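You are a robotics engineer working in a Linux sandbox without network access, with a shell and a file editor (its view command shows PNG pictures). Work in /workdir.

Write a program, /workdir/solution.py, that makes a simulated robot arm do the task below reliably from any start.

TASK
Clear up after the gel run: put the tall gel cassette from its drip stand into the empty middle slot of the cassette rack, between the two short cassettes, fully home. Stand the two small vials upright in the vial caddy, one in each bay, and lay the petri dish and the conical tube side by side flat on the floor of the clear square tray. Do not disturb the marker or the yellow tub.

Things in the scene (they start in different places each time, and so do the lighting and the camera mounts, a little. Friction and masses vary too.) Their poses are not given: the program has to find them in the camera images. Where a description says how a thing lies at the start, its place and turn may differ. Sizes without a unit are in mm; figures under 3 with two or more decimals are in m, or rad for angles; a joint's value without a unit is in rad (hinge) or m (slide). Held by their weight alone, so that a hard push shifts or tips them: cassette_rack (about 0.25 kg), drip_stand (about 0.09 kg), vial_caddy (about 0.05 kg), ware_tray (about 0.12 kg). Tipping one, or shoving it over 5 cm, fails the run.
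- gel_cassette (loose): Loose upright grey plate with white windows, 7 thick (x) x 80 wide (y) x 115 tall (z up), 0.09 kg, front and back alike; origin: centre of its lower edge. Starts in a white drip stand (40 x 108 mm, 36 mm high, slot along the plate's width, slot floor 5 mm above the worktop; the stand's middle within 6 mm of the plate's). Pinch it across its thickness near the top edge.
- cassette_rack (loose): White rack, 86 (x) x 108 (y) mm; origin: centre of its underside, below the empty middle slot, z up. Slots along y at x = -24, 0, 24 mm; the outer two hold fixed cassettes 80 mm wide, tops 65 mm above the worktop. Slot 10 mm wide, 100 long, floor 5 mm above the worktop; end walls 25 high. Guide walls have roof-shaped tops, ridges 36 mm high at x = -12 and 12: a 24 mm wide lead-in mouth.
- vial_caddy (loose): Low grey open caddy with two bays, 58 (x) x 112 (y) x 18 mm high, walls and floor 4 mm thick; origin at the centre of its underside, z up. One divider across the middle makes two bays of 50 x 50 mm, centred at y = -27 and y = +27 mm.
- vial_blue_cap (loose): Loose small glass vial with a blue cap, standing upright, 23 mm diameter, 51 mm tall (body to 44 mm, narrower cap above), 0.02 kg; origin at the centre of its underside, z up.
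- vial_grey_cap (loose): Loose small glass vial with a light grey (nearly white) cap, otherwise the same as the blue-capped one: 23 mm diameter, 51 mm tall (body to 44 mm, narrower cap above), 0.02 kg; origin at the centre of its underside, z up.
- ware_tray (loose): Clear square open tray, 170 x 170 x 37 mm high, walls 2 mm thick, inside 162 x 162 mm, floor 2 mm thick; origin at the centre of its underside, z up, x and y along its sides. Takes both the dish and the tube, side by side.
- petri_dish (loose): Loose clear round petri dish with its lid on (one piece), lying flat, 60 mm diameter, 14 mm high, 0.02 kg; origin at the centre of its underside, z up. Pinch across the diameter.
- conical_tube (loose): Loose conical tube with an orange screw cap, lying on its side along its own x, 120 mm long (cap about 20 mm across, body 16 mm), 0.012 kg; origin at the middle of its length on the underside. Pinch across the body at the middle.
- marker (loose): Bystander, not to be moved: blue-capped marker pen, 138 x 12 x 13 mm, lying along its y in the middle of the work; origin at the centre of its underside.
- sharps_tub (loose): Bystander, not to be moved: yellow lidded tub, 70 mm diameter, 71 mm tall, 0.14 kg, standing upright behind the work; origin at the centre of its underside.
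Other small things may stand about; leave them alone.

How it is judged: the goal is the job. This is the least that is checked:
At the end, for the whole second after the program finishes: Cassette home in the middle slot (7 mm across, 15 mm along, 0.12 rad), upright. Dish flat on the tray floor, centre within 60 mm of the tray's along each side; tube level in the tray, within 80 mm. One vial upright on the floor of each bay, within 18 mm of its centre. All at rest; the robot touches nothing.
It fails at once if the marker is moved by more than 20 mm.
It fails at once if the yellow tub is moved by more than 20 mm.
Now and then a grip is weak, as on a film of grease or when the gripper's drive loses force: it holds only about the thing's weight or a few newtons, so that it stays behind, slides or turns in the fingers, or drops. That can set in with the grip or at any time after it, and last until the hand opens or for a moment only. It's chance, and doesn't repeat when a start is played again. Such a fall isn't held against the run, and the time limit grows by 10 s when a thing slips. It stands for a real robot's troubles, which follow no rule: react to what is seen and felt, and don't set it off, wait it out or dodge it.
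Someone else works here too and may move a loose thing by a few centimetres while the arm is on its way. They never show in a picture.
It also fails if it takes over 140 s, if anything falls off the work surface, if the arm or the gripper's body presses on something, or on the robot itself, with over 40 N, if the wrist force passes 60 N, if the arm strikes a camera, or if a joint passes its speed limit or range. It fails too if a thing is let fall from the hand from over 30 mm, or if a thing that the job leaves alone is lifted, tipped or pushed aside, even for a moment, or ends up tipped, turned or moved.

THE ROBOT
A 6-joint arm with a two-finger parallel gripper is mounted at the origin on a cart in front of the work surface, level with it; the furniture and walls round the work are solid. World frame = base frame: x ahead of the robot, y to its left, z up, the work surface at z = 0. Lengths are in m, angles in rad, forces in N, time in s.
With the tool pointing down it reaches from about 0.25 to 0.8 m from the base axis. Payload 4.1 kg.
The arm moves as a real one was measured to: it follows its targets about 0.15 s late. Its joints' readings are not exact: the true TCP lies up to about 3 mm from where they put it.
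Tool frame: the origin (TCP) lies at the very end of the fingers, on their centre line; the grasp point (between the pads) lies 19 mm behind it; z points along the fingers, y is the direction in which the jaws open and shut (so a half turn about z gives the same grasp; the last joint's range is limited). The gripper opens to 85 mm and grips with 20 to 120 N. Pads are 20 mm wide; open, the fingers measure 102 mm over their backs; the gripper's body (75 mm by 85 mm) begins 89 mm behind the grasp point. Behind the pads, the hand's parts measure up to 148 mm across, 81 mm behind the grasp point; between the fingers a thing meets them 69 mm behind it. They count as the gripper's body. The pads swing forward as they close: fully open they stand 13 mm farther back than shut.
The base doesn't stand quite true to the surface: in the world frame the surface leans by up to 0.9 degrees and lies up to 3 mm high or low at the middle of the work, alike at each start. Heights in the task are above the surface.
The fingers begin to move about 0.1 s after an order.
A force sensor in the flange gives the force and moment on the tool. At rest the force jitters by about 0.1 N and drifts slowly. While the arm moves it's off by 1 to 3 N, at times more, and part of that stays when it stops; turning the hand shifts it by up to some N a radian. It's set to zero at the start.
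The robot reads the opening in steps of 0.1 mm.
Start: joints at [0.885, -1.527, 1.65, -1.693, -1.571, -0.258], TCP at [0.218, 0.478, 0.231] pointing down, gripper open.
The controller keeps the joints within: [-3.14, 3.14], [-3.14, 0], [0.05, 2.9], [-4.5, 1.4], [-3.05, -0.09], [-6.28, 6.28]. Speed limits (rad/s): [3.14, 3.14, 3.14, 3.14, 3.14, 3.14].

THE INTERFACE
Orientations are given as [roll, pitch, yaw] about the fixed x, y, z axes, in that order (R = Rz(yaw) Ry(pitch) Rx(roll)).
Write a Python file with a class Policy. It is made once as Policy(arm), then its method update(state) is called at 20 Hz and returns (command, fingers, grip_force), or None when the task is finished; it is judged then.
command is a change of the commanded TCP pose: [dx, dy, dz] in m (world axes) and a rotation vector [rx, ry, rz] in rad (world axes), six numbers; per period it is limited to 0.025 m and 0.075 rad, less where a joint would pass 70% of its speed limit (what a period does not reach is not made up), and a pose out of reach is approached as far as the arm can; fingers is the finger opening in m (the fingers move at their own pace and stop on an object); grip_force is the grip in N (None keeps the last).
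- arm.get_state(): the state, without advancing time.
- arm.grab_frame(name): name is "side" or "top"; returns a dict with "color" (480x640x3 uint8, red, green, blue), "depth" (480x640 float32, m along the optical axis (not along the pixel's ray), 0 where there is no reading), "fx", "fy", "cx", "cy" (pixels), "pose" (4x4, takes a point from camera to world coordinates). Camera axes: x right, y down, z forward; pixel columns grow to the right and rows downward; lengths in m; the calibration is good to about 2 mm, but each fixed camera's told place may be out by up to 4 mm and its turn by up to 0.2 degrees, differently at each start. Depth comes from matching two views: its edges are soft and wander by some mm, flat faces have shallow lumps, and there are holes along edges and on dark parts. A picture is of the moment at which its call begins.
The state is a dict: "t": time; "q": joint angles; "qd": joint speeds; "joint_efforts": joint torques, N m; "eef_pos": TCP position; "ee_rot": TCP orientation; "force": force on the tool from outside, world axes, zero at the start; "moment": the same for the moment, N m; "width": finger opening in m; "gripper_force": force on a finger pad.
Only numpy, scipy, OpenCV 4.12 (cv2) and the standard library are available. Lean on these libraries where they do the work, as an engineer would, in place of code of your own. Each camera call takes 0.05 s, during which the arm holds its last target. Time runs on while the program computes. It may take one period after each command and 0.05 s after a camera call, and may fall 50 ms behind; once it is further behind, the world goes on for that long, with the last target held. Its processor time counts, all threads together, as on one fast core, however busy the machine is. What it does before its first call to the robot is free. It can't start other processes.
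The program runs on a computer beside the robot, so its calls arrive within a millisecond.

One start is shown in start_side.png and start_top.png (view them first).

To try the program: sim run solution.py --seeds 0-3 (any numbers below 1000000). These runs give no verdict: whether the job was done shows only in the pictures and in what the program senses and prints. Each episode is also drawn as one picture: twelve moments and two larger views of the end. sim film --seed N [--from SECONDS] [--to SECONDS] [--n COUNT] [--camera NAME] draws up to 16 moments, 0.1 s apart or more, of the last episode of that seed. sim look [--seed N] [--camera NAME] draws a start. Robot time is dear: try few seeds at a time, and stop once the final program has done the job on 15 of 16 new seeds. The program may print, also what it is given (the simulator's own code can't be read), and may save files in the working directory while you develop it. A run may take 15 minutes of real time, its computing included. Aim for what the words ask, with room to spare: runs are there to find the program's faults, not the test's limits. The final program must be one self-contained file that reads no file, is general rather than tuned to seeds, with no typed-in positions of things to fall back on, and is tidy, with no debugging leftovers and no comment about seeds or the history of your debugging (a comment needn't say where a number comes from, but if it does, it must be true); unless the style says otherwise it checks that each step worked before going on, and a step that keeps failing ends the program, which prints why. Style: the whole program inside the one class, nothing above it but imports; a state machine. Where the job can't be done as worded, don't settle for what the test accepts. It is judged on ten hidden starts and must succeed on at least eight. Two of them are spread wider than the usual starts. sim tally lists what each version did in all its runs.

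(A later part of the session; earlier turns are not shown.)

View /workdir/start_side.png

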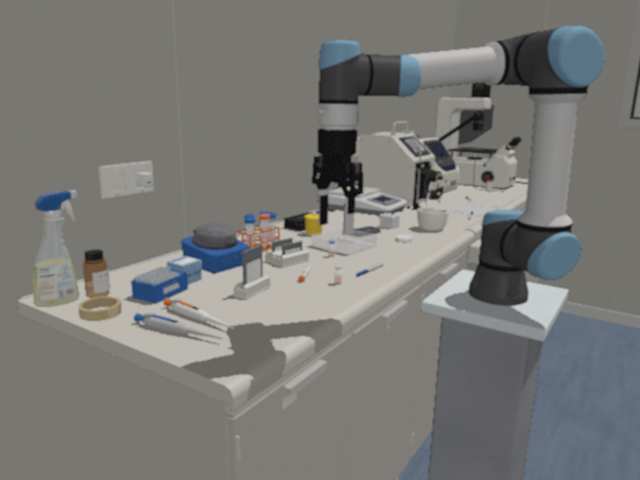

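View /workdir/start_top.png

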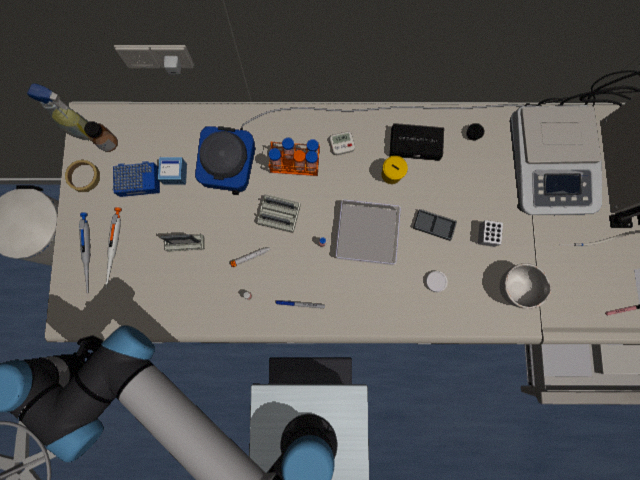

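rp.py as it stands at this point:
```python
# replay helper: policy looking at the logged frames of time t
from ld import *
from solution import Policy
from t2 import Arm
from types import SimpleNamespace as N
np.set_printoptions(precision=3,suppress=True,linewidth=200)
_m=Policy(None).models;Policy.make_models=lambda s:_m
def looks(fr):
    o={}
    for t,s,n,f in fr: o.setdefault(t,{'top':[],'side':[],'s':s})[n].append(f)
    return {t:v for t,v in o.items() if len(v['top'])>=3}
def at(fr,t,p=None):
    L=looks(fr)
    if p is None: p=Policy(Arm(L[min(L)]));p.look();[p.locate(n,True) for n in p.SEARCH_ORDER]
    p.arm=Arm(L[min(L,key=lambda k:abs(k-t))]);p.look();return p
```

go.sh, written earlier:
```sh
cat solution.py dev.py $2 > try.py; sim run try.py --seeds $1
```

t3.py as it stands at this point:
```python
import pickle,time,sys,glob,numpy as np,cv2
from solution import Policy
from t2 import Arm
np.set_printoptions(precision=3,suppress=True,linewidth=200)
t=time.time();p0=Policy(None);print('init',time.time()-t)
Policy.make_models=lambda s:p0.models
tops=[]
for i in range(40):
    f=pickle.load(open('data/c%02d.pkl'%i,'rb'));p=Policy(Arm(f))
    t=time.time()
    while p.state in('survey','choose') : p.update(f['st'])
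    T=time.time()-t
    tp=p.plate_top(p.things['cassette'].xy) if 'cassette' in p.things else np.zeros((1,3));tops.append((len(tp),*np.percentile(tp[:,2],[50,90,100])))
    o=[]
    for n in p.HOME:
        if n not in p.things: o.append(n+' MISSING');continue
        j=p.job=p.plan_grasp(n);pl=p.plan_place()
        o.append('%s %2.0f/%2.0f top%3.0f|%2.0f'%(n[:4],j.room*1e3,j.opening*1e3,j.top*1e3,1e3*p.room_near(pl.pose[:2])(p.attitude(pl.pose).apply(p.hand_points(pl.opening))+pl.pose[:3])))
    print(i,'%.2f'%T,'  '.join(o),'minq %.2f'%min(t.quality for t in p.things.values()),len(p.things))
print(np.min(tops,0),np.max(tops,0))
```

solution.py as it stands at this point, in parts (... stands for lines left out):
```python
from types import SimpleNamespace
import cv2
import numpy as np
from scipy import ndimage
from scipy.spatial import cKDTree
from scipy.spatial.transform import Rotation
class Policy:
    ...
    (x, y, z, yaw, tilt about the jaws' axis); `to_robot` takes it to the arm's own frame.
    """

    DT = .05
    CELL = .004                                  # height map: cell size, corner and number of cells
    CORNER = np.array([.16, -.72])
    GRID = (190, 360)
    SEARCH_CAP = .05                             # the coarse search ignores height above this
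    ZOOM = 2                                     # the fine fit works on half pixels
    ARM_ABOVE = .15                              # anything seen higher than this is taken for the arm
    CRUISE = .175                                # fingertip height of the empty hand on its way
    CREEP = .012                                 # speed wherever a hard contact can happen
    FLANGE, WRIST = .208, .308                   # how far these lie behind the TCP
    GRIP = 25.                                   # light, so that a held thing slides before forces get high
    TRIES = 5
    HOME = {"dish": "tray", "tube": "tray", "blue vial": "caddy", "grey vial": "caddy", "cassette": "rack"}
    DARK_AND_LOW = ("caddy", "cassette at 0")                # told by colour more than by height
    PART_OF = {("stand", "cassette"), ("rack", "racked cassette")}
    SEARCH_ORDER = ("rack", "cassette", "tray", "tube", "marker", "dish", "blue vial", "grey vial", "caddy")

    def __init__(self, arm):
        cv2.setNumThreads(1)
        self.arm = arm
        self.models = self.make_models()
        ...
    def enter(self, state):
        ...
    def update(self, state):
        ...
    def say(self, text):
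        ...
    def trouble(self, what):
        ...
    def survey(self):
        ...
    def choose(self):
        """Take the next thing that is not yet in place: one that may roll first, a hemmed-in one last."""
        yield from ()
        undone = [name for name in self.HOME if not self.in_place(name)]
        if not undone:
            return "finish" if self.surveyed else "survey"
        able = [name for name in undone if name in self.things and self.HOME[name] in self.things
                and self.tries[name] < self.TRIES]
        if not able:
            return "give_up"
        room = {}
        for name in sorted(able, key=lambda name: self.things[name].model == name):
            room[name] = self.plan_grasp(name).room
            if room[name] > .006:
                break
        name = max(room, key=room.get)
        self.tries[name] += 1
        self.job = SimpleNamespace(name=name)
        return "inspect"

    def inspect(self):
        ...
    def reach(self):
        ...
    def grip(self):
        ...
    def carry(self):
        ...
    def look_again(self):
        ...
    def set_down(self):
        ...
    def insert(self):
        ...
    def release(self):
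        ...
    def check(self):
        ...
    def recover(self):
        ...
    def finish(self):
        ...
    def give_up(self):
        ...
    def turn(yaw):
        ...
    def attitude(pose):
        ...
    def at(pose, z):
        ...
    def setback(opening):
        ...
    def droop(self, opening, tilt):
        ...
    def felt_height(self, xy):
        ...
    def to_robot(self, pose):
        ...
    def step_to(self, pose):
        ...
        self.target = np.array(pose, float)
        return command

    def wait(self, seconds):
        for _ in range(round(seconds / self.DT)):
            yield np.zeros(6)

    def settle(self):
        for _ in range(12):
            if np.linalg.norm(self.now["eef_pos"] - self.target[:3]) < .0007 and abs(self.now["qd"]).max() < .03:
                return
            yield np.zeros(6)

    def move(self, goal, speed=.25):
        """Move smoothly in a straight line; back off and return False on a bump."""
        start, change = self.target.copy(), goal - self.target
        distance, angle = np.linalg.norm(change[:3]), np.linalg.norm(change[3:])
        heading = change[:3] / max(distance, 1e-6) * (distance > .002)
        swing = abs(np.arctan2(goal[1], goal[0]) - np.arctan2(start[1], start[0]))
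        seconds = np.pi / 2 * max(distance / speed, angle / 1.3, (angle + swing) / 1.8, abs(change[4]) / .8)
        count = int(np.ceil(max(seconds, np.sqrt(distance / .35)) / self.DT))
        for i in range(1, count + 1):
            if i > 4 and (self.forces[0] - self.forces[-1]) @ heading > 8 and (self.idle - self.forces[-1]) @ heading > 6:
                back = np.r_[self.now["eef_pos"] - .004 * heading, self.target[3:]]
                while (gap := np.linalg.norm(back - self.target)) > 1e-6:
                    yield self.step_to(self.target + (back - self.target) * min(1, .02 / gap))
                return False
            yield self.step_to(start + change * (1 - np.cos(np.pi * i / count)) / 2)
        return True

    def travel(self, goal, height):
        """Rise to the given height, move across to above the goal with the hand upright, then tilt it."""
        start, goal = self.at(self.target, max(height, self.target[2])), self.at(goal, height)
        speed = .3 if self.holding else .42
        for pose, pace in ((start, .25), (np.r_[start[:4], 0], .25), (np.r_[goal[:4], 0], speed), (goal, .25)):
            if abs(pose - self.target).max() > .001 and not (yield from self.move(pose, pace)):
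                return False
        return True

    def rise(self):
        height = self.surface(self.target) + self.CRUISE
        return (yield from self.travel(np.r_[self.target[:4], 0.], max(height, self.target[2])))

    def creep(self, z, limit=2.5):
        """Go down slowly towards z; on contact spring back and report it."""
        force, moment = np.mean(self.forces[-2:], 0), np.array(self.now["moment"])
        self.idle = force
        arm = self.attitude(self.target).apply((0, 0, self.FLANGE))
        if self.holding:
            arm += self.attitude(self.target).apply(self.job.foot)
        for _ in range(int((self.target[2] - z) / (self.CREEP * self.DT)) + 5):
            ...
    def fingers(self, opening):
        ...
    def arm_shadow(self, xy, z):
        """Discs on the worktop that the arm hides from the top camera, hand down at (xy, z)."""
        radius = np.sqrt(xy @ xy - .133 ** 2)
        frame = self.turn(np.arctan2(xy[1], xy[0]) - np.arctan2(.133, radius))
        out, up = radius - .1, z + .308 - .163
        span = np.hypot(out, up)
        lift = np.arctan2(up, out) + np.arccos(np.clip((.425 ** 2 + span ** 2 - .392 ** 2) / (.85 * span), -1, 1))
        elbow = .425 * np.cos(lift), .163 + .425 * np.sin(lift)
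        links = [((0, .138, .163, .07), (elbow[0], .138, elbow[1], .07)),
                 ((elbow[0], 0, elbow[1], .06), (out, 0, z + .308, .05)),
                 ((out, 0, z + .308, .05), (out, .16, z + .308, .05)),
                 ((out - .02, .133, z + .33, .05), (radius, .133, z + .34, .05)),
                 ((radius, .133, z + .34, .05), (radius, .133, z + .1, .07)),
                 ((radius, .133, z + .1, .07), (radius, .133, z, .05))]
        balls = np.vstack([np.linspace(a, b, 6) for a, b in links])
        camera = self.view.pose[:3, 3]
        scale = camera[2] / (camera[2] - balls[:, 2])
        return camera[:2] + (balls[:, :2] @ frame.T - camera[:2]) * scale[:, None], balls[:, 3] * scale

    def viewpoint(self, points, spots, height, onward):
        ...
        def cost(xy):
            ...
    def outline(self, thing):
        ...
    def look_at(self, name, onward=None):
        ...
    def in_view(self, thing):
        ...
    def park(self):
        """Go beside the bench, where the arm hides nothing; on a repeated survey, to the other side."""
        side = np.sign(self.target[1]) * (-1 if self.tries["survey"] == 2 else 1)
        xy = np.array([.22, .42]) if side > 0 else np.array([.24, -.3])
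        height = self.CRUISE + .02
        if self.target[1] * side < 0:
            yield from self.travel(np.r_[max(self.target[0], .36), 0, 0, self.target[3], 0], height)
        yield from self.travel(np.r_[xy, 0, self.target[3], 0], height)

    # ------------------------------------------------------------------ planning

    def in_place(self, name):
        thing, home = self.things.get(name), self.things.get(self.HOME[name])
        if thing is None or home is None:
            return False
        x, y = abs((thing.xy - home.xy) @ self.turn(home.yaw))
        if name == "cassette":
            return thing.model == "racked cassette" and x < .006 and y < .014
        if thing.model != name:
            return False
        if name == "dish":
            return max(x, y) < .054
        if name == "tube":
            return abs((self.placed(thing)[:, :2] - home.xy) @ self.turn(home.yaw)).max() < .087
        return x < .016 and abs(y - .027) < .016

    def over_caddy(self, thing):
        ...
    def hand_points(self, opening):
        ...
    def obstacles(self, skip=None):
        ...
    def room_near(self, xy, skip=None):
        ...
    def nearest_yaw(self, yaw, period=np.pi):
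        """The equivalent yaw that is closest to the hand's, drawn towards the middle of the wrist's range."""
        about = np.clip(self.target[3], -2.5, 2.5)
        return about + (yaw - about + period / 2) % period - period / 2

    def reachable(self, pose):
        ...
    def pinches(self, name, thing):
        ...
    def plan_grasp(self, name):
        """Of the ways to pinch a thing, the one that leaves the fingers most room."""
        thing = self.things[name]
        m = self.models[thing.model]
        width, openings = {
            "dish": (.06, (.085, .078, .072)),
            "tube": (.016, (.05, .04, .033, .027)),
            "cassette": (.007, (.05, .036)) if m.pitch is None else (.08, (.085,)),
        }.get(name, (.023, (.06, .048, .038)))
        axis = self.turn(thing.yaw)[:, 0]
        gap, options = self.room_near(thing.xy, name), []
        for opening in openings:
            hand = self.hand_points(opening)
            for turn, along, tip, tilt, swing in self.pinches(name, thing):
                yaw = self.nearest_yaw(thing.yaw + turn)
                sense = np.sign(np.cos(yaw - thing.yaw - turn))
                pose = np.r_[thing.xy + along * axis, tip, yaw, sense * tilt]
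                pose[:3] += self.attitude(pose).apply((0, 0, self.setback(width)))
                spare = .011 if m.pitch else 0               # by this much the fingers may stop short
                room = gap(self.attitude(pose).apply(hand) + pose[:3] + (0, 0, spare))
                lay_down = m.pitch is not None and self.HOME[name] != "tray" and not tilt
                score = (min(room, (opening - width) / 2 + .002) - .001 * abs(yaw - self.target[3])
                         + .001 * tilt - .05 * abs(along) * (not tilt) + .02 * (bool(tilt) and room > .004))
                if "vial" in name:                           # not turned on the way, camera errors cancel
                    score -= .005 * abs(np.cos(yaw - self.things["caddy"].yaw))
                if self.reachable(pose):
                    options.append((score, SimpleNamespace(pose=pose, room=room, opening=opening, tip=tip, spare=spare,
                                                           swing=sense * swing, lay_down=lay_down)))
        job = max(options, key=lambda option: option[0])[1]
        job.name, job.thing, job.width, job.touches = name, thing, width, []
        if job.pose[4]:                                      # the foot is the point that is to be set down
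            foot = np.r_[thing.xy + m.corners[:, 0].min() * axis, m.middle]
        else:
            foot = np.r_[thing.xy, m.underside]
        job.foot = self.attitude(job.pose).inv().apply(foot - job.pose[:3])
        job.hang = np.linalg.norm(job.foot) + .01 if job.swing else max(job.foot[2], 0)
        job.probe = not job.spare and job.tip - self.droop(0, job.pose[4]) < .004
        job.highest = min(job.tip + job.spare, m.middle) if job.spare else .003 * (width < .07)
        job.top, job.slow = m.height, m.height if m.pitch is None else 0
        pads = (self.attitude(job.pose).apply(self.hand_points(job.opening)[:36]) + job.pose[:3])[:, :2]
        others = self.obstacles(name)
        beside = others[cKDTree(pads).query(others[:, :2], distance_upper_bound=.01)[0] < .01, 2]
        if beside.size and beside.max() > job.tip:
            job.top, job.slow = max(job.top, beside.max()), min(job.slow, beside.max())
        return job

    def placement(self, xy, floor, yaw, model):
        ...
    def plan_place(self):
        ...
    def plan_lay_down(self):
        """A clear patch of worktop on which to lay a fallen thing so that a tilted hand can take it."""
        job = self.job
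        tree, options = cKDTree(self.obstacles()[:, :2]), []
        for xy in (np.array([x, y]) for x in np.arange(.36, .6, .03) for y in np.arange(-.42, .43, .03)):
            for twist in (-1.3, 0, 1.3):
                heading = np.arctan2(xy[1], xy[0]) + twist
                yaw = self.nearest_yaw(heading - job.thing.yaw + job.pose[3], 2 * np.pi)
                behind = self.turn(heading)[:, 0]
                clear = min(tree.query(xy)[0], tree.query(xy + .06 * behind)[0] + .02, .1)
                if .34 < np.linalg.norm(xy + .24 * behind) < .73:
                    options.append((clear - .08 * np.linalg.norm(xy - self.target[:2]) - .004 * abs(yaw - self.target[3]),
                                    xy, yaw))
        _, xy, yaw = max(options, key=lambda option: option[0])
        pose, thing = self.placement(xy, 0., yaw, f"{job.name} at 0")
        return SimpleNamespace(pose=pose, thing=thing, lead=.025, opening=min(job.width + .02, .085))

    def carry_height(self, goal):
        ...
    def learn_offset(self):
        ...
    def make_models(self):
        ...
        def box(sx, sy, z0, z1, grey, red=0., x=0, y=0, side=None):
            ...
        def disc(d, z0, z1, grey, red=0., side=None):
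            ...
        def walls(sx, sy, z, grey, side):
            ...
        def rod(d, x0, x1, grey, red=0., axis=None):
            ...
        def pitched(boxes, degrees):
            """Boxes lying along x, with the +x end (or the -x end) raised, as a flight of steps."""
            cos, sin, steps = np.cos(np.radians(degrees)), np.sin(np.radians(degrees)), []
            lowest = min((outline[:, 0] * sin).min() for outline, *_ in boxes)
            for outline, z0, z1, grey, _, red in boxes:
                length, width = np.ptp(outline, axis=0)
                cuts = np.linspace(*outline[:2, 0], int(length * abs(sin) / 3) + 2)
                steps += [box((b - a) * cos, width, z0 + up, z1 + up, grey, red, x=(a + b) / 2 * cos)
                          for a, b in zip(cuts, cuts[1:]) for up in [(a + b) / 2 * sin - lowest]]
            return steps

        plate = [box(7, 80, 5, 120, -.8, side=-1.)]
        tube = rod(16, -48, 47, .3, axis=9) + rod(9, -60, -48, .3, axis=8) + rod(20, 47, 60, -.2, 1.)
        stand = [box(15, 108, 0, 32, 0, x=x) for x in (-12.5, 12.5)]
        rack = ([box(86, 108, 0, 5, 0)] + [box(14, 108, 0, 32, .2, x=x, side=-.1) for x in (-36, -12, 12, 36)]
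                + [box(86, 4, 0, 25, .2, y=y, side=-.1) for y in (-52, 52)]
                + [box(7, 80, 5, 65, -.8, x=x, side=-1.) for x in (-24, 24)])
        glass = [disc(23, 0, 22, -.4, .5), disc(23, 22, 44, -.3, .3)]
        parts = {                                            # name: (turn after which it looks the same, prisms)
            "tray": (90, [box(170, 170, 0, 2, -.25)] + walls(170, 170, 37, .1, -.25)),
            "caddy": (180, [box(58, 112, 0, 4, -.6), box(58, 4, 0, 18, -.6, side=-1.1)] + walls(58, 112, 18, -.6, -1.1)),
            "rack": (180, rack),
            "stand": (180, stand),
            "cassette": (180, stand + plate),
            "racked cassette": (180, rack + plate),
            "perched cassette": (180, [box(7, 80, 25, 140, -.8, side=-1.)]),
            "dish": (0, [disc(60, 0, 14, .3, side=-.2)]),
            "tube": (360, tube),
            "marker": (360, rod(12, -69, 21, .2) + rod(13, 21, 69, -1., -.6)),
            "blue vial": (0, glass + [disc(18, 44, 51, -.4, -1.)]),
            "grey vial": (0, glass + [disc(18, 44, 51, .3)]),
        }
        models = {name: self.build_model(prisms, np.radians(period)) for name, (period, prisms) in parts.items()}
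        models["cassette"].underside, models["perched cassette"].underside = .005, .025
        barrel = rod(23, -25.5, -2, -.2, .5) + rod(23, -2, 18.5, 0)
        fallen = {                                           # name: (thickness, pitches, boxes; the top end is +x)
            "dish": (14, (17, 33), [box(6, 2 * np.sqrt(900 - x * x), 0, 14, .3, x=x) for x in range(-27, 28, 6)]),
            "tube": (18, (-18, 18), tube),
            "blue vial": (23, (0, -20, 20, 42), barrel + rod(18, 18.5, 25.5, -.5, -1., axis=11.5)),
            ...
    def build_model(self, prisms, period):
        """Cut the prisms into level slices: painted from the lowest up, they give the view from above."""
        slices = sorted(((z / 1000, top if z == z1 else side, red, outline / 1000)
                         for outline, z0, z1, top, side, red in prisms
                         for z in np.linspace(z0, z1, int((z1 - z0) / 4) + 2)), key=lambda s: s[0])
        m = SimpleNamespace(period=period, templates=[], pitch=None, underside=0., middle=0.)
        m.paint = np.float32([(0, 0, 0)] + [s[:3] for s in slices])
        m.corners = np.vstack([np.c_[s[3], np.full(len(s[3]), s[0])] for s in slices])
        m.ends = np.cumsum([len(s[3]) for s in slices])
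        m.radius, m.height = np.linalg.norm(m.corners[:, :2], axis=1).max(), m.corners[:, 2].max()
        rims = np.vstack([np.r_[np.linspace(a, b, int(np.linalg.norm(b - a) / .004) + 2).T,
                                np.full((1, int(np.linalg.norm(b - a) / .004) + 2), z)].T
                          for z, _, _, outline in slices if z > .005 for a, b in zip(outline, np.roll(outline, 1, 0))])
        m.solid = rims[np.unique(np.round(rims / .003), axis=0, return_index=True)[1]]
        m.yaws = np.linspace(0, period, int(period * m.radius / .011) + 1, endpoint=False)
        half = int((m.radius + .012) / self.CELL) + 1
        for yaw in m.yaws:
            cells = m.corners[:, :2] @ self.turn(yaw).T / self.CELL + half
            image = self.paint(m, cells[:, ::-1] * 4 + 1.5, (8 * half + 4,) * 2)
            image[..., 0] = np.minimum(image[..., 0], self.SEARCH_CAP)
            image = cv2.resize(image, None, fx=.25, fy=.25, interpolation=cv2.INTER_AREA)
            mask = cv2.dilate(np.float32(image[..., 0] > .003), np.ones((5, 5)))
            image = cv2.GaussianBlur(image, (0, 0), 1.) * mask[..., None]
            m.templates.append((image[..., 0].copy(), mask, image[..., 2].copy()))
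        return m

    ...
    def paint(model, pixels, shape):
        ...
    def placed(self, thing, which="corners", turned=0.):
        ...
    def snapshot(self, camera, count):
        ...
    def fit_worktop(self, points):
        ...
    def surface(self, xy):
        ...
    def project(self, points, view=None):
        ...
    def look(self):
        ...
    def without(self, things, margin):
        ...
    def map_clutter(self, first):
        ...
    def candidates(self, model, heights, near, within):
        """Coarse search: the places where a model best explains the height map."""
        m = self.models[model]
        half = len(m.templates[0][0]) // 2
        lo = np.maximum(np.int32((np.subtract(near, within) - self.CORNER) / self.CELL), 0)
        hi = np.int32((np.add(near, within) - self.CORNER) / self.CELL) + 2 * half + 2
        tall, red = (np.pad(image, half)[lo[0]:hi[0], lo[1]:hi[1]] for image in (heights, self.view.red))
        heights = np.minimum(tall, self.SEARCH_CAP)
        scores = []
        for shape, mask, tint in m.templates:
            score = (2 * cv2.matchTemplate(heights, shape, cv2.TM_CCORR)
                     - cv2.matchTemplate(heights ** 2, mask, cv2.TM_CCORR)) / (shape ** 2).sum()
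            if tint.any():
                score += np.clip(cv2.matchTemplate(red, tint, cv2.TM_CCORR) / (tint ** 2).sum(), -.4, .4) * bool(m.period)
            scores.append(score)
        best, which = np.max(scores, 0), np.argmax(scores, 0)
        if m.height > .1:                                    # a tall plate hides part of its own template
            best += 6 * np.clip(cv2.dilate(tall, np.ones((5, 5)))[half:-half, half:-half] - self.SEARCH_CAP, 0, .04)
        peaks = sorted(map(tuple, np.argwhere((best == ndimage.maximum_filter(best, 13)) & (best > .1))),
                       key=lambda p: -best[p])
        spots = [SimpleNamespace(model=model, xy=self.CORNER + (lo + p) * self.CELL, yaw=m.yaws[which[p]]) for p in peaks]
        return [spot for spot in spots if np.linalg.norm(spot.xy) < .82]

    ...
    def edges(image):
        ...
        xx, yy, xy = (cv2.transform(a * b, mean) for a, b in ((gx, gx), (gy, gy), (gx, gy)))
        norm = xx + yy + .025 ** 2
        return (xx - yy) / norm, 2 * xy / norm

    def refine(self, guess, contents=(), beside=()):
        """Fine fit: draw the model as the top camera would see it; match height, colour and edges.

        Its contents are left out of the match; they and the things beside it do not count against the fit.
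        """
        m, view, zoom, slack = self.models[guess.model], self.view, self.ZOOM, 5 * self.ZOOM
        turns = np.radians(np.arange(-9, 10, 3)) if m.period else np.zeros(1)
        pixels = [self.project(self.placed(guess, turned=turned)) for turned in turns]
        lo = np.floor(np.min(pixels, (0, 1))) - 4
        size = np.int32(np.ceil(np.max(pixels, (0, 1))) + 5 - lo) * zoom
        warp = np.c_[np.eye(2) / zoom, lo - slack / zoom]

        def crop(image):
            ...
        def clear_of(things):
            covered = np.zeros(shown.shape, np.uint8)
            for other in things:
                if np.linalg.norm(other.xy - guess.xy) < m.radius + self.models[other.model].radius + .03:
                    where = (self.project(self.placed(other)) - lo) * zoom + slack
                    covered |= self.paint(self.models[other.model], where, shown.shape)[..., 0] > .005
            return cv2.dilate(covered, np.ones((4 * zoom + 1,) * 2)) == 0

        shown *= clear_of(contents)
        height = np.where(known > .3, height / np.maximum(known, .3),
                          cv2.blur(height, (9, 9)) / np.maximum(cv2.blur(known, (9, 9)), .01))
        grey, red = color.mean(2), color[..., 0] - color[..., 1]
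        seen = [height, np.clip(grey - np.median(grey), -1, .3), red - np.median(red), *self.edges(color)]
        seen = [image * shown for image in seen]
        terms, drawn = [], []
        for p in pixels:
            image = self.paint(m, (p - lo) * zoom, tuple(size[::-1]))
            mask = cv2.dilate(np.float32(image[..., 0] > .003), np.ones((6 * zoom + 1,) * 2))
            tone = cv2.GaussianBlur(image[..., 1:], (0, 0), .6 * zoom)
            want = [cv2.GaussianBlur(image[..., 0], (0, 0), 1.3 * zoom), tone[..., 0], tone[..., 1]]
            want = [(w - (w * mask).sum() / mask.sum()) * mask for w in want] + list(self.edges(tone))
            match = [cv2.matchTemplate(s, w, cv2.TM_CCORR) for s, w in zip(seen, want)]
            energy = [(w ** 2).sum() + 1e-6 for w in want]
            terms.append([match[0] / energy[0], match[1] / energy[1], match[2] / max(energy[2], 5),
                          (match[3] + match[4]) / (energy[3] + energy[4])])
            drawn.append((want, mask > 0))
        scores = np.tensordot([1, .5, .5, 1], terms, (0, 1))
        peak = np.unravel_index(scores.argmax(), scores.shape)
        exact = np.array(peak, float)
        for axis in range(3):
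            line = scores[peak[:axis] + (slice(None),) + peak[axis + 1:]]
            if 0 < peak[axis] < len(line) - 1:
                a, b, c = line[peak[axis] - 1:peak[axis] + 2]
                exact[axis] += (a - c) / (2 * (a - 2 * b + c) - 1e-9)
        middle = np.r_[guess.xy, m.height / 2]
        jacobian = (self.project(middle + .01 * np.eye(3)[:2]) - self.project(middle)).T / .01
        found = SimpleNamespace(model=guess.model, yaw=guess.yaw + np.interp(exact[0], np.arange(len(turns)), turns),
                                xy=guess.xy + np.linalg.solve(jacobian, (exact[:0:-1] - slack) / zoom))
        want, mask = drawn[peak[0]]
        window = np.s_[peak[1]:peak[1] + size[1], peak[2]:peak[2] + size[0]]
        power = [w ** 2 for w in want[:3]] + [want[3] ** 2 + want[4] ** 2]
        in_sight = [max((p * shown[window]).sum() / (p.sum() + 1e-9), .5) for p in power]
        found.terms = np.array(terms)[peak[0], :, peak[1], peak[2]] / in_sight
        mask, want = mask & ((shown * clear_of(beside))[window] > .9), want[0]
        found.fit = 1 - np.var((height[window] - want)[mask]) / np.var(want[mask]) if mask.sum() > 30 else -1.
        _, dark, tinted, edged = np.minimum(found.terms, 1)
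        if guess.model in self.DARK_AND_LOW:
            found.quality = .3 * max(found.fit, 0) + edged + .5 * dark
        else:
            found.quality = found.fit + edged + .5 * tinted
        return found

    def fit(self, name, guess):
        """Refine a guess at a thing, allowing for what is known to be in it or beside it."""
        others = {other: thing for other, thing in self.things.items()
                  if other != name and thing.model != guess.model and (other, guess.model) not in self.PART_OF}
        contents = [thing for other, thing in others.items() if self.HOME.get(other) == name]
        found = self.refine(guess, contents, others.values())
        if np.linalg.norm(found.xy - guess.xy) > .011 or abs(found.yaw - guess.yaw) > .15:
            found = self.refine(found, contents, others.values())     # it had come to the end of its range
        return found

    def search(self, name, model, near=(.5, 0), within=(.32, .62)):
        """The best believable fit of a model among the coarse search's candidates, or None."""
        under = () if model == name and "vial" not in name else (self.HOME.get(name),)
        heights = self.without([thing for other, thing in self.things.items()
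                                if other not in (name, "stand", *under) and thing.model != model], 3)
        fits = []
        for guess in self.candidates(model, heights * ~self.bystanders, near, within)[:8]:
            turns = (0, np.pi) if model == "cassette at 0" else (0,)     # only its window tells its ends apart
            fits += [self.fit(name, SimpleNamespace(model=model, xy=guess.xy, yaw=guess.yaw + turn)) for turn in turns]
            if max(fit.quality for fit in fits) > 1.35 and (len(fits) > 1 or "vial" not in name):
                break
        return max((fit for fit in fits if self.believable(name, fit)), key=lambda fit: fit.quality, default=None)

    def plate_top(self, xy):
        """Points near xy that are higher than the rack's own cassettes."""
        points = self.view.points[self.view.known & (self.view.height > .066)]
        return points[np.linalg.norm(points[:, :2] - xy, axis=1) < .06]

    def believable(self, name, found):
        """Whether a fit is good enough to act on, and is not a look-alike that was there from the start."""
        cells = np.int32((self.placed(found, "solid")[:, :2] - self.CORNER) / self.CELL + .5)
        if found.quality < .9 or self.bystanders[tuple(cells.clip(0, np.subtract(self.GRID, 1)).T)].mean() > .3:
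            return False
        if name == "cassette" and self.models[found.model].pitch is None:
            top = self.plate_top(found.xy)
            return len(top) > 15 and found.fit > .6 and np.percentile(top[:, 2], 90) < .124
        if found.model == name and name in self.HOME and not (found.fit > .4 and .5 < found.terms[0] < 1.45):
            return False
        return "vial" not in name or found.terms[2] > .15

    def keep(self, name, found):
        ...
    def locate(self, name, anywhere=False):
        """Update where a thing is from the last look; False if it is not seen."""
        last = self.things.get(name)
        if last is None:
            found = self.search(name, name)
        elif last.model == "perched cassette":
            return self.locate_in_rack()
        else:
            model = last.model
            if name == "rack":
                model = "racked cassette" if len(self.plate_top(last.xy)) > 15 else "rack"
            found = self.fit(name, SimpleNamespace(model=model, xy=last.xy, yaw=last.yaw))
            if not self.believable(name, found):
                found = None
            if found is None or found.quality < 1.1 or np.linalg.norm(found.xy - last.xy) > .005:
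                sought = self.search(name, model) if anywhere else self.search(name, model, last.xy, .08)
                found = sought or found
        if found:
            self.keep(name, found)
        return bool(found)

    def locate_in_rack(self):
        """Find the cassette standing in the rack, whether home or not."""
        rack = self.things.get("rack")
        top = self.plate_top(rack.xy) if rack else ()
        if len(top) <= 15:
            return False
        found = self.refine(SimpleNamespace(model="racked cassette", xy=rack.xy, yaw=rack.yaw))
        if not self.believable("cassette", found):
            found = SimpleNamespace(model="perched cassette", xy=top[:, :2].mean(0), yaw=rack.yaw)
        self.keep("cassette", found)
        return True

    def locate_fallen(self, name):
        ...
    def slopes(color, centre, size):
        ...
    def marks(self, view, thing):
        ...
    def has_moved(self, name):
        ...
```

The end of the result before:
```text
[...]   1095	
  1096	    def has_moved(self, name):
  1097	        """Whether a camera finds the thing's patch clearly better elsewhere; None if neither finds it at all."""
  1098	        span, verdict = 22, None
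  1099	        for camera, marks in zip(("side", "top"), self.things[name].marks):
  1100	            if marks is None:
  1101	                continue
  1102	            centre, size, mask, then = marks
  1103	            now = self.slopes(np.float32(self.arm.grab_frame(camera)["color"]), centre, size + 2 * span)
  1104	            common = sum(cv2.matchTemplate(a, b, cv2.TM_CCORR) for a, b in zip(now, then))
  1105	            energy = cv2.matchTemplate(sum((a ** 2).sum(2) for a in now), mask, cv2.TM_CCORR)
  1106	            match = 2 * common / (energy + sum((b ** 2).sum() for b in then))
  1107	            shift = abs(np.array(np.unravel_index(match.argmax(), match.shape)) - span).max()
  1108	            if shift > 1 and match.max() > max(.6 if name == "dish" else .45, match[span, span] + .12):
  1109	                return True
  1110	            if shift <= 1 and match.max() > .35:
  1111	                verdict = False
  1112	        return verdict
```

```bash
cd /workdir; python3 - <<'E'
s=open('solution.py').read()
def R(a,b):
    global s
    assert s.count(a)==1,(s.count(a),a)
    s=s.replace(a,b)
def B(a,b,new):
    global s
    i=s.index(a);j=s.index(b,i) if b else len(s)
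    s=s[:i]+new+s[j:]
B("    def settle(","    def move(",'''    def settle(self):
        """Wait for the arm to arrive; should it stop short, make up what the controller left out."""
        for i in range(40):
            short = self.target[:3] - self.now["eef_pos"]
            turn = (self.attitude(self.target) * Rotation.from_euler("xyz", self.now["ee_rot"]).inv()).as_rotvec()
            still = abs(self.now["qd"]).max() < .03
            slack = .0007 if i < 12 else .002
            if still and np.linalg.norm(short) < slack and np.linalg.norm(turn) < .01:
                return
            yield np.r_[short.clip(-.012, .012), turn.clip(-.04, .04)] * (still and i in (12, 20, 28))

''')
B("    def travel(","    def rise(",'''    def travel(self, goal, height):
        """Rise to the given height, move across to above the goal with the hand upright, then tilt it."""
        start, goal = self.at(self.target, max(height, self.target[2])), self.at(goal, height)
        line = np.linspace(np.r_[start[:4], 0], np.r_[goal[:4], 0], 21)
        radii = np.linalg.norm(line[:, :2], axis=1)
        across = [line[-1]]
        if radii.min() < min(.32, radii[0], radii[-1]):      # go round the base, not past it
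            nearest = line[radii.argmin()]
            across.insert(0, np.r_[nearest[:2] * .35 / radii.min(), nearest[2:]])
        speed = .3 if self.holding else .42
        for pose, pace in [(start, .25), (line[0], .25), *((pose, speed) for pose in across), (goal, .25)]:
            if abs(pose - self.target).max() > .001 and not (yield from self.move(pose, pace)):
                return False
        return True

''')
R('''            if i > 4 and (self.forces[0] - self.forces[-1]) @ heading > 8 and (self.idle - self.forces[-1]) @ heading > 6:
''','''            sudden, against = (np.array([self.forces[0], self.idle]) - self.forces[-1]) @ heading
            if i > 4 and sudden > 8 and against > 6:
''')
B("        height = self.CRUISE + .02\n","    # ------------------------------------------------------------------ planning",'''        yield from self.travel(np.r_[xy, 0, self.target[3], 0], self.CRUISE + .02)

''')
R("np.clip(self.target[3], -2.5, 2.5)","np.clip(self.target[3], -1.8, 1.8)")
B("    def plate_top(","    def believable",'''    def plate_top(self, holder):
        """Points over the middle of a stand or rack that are higher than the rack's own cassettes."""
        points = self.view.points[self.view.known & (self.view.height > .066)]
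        return points[(abs((points[:, :2] - holder.xy) @ self.turn(holder.yaw)) < (.032, .054)).all(1)]

''')
B('''            top = self.plate_top(found.xy)''','''        if found.model == name and name in self.HOME''','''            if found.model == "racked cassette":
                raised = self.refine(SimpleNamespace(model="perched cassette", xy=found.xy, yaw=found.yaw))
                if raised.fit > found.fit + .02:
                    return False
            return len(self.plate_top(found)) > 15 and found.fit > .6
''')
R('''                model = "racked cassette" if len(self.plate_top(last.xy)) > 15 else "rack"
''','''                racked = getattr(self.things.get("cassette"), "model", None) == "racked cassette"
                model = "racked cassette" if racked or len(self.plate_top(last)) > 15 else "rack"
''')
R("top = self.plate_top(rack.xy) if rack else ()","top = self.plate_top(rack) if rack else ()")
R('"perched cassette": (180, [box(7, 80, 25, 140, -.8, side=-1.)]),','"perched cassette": (180, rack + [box(7, 80, 25, 140, -.8, side=-1.)]),')
R("def search(self, name, model, near=(.5, 0), within=(.32, .62)):","def search(self, name, model, area=BENCH):")
R("self.candidates(model, heights * ~self.bystanders, near, within)","self.candidates(model, heights * ~self.bystanders, *area)")
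R("sought = self.search(name, model) if anywhere else self.search(name, model, last.xy, .08)\n                found = sought or found","found = self.search(name, model, self.BENCH if anywhere else (last.xy, .08)) or found")
R("    SEARCH_CAP =","    BENCH = (.5, 0), (.32, .62)                  # the area that is searched: its middle and half sizes\n    SEARCH_CAP =")
R('''                if .34 < np.linalg.norm(xy + .24 * behind) < .73:
                    options.append((clear - .08 * np.linalg.norm(xy - self.target[:2]) - .004 * abs(yaw - self.target[3]),
                                    xy, yaw))
''','''                effort = .08 * np.linalg.norm(xy - self.target[:2]) + .004 * abs(yaw - self.target[3])
                if .34 < np.linalg.norm(xy + .24 * behind) < .73:
                    options.append((clear - effort, xy, yaw))
''')
R('''            "caddy": (180, [box(58, 112, 0, 4, -.6), box(58, 4, 0, 18, -.6, side=-1.1)] + walls(58, 112, 18, -.6, -1.1)),
''','''            "caddy": (180, [box(58, 112, 0, 4, -.6), box(58, 4, 0, 18, -.6, side=-1.1)]
                      + walls(58, 112, 18, -.6, -1.1)),
''')
R('''            if tint.any():
                score += np.clip(cv2.matchTemplate(red, tint, cv2.TM_CCORR) / (tint ** 2).sum(), -.4, .4) * bool(m.period)
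''','''            if m.period and tint.any():
                score += np.clip(cv2.matchTemplate(red, tint, cv2.TM_CCORR) / (tint ** 2).sum(), -.4, .4)
''')
R('''        spots = [SimpleNamespace(model=model, xy=self.CORNER + (lo + p) * self.CELL, yaw=m.yaws[which[p]]) for p in peaks]
''','''        spots = [SimpleNamespace(model=model, xy=self.CORNER + (lo + p) * self.CELL, yaw=m.yaws[which[p]])
                 for p in peaks]
''')
R('''        rims = np.vstack([np.r_[np.linspace(a, b, int(np.linalg.norm(b - a) / .004) + 2).T,
                                np.full((1, int(np.linalg.norm(b - a) / .004) + 2), z)].T
''','''        rims = np.vstack([np.linspace((*a, z), (*b, z), int(np.linalg.norm(b - a) / .004) + 2)
''')
R("        yield from ()\n","        yield from ()                                        # this state takes no time\n")
R('''        """Discs on the worktop that the arm hides from the top camera, hand down at (xy, z)."""
''','''        """Discs on the worktop that the arm hides from the top camera, hand down at (xy, z).

        Each link is a row of balls (outward, sideways, height, radius) in the frame of the first joint.
        """
''')
R('''        """Of the ways to pinch a thing, the one that leaves the fingers most room."""
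''','''        """Of the ways to pinch a thing, the one that leaves the fingers most room.

        The fingers creep down between the heights `top` and `slow`, or on to the worktop if `probe` is set;
        a contact above `highest` means that they have landed on something.
        """
''')
R('''        return "vial" not in name or found.terms[2] > .15''','''        return "vial" not in name or found.tinted > .15''')
R("and .5 < found.terms[0] < 1.45):","and .5 < found.tall < 1.45):")
B("        found.terms = np.array(terms)","        mask, want = mask &","        found.tall, dark, found.tinted, edged = np.array(terms)[peak[0], :, peak[1], peak[2]] / in_sight\n")
B("        _, dark, tinted, edged =","        return found\n\n    def fit",'''        if guess.model in self.DARK_AND_LOW:
            found.quality = .3 * max(found.fit, 0) + min(edged, 1) + .5 * min(dark, 1)
        else:
            found.quality = found.fit + min(edged, 1) + .5 * min(found.tinted, 1)
''')
R('''        Its contents are left out of the match; they and the things beside it do not count against the fit.
''','''        Its contents are left out of the match; they and the things beside it do not count against the fit.
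        `fit` is the share of the model's height pattern that is seen; `tall` and `tinted` are the seen height
        and redness as multiples of the model's.
''')
open('solution.py','w').write(s)
E
awk 'length>120{print FNR": "length}' solution.py
sed -i "s/p.plate_top(p.things\['cassette'\].xy)/p.plate_top(p.things['cassette'])/" t3.py; python3 t3.py | awk '/MISS|cannot|^\[/{print} /minq/{m=($(NF-1)<m||!m)?$(NF-1):m; if($NF!=9)print} END{print "minq",m}'
cat > an4.py <<'E'
from rp import *
import os
for tag in sorted(os.listdir('logs')):
    log,fr=load(tag)
    if not any(r[1]=='insert' for r in log) or log[-1][1]!='finish': continue
    L=looks(fr);ts=sorted(L);p=at(fr,0);p=at(fr,ts[-1],p);p.things.pop('cassette')
    r=p.search('rack','racked cassette');b=p.refine(N(model='perched cassette',xy=r.xy,yaw=r.yaw))
    print(tag,'home %.2f raised %.2f'%(r.fit,b.fit),len(p.plate_top(r)),p.believable('cassette',r))
E
python3 an4.py
cat > x6.py <<'E'
_B2=Policy
class Policy(_B2):
    HOME={"cassette":"rack"}
    def insert(self):
        if hasattr(self,'dn'): return (yield from super().insert())
        self.dn=1
        yield from self.move(self.target+np.r_[self.turn(self.things['rack'].yaw)[:,1]*.022,0,0,0]); yield from self.settle()
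        c=yield from self.creep(self.target[2]-.07)
        return "release"
E
bash go.sh 33-33 x6.py | cut -c1-200
```

```text
[31.     0.076  0.084  0.086] [208.      0.095   0.108   0.113]
minq 1.10
0.318_1.353 home 0.91 raised 0.86 148 True
0.321_1.355 home 0.96 raised 0.88 208 True
0.323_1.333 home 0.94 raised 0.90 310 True
0.326_1.349 home 0.96 raised 0.89 271 True
0.327_1.329 home 0.90 raised 0.83 218 True
0.331_1.351 home 0.88 raised 0.78 95 True
0.331_1.358 home 0.91 raised 0.85 130 True
0.333_1.354 home 0.74 raised 0.79 166 False
0.333_1.361 home 0.92 raised 0.86 221 True
0.334_1.358 home 0.93 raised 0.84 190 True
0.336_1.359 home 0.93 raised 0.84 142 True
0.338_1.367 home 0.93 raised 0.87 175 True
0.345_1.352 home 0.93 raised 0.89 216 True
0.349_1.346 home 0.94 raised 0.85 176 True
0.350_1.337 home 0.95 raised 0.90 225 True
0.350_1.364 home 0.93 raised 0.88 157 True
0.351_1.337 home 0.91 raised 0.87 210 True
0.352_1.332 home 0.91 raised 0.88 188 True
0.352_1.354 home 0.93 raised 0.85 153 True
0.353_1.328 home 0.93 raised 0.84 182 True
0.353_1.329 home 0.95 raised 0.88 179 True
0.354_1.364 home 0.89 raised 0.83 152 True
0.357_1.354 home 0.92 raised 0.83 144 True
seed 33: ran (65.97 s, 4.47 s of it while the program computed)
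  peaks (forces smoothed over 0.04 s; joint_speed as a share of its limit): {'wrist_N': 10.52, 'joint_speed': 0.35}; upsets: ['cassette_rack was moved 18 mm at 11.2 s']
  printed:
      11.9 s        moved? rack True
      11.9 s  cassette: the rack has been moved
      13.6 s        loc rack [0.596 0.236] yaw 161.2 d [17.6  2.5] q 1.73 fit 0.90
      20.6 s        creep: (14.5, array([-0.2, -0. ,  2.9]), array([-0.016,  0.008]), -0.024)
      23.5 s        fallen cassette ('cassette at 0', array([0.596, 0.368]), 76, np.float64(1.4377634823322296), np.float32(0.4451245), 0)
      36.7 s        creep: (3.9, array([-1.7, -1.7,  9.7]), array([-0.049, -0.027]), 0.0)
      52.9 s     !! grip (77.2, 29) -> (74.1, 63) in carry
      59.2 s        creep: (4.9, array([0. , 0.5, 3.6]), array([ 0.05 , -0.078]), -0.077)
      64.7 s  done: everything is in place
    tag 0.352_1.353
seed 33 drawn, picture: /workdir/pics/film_78_33.png
1 run
```

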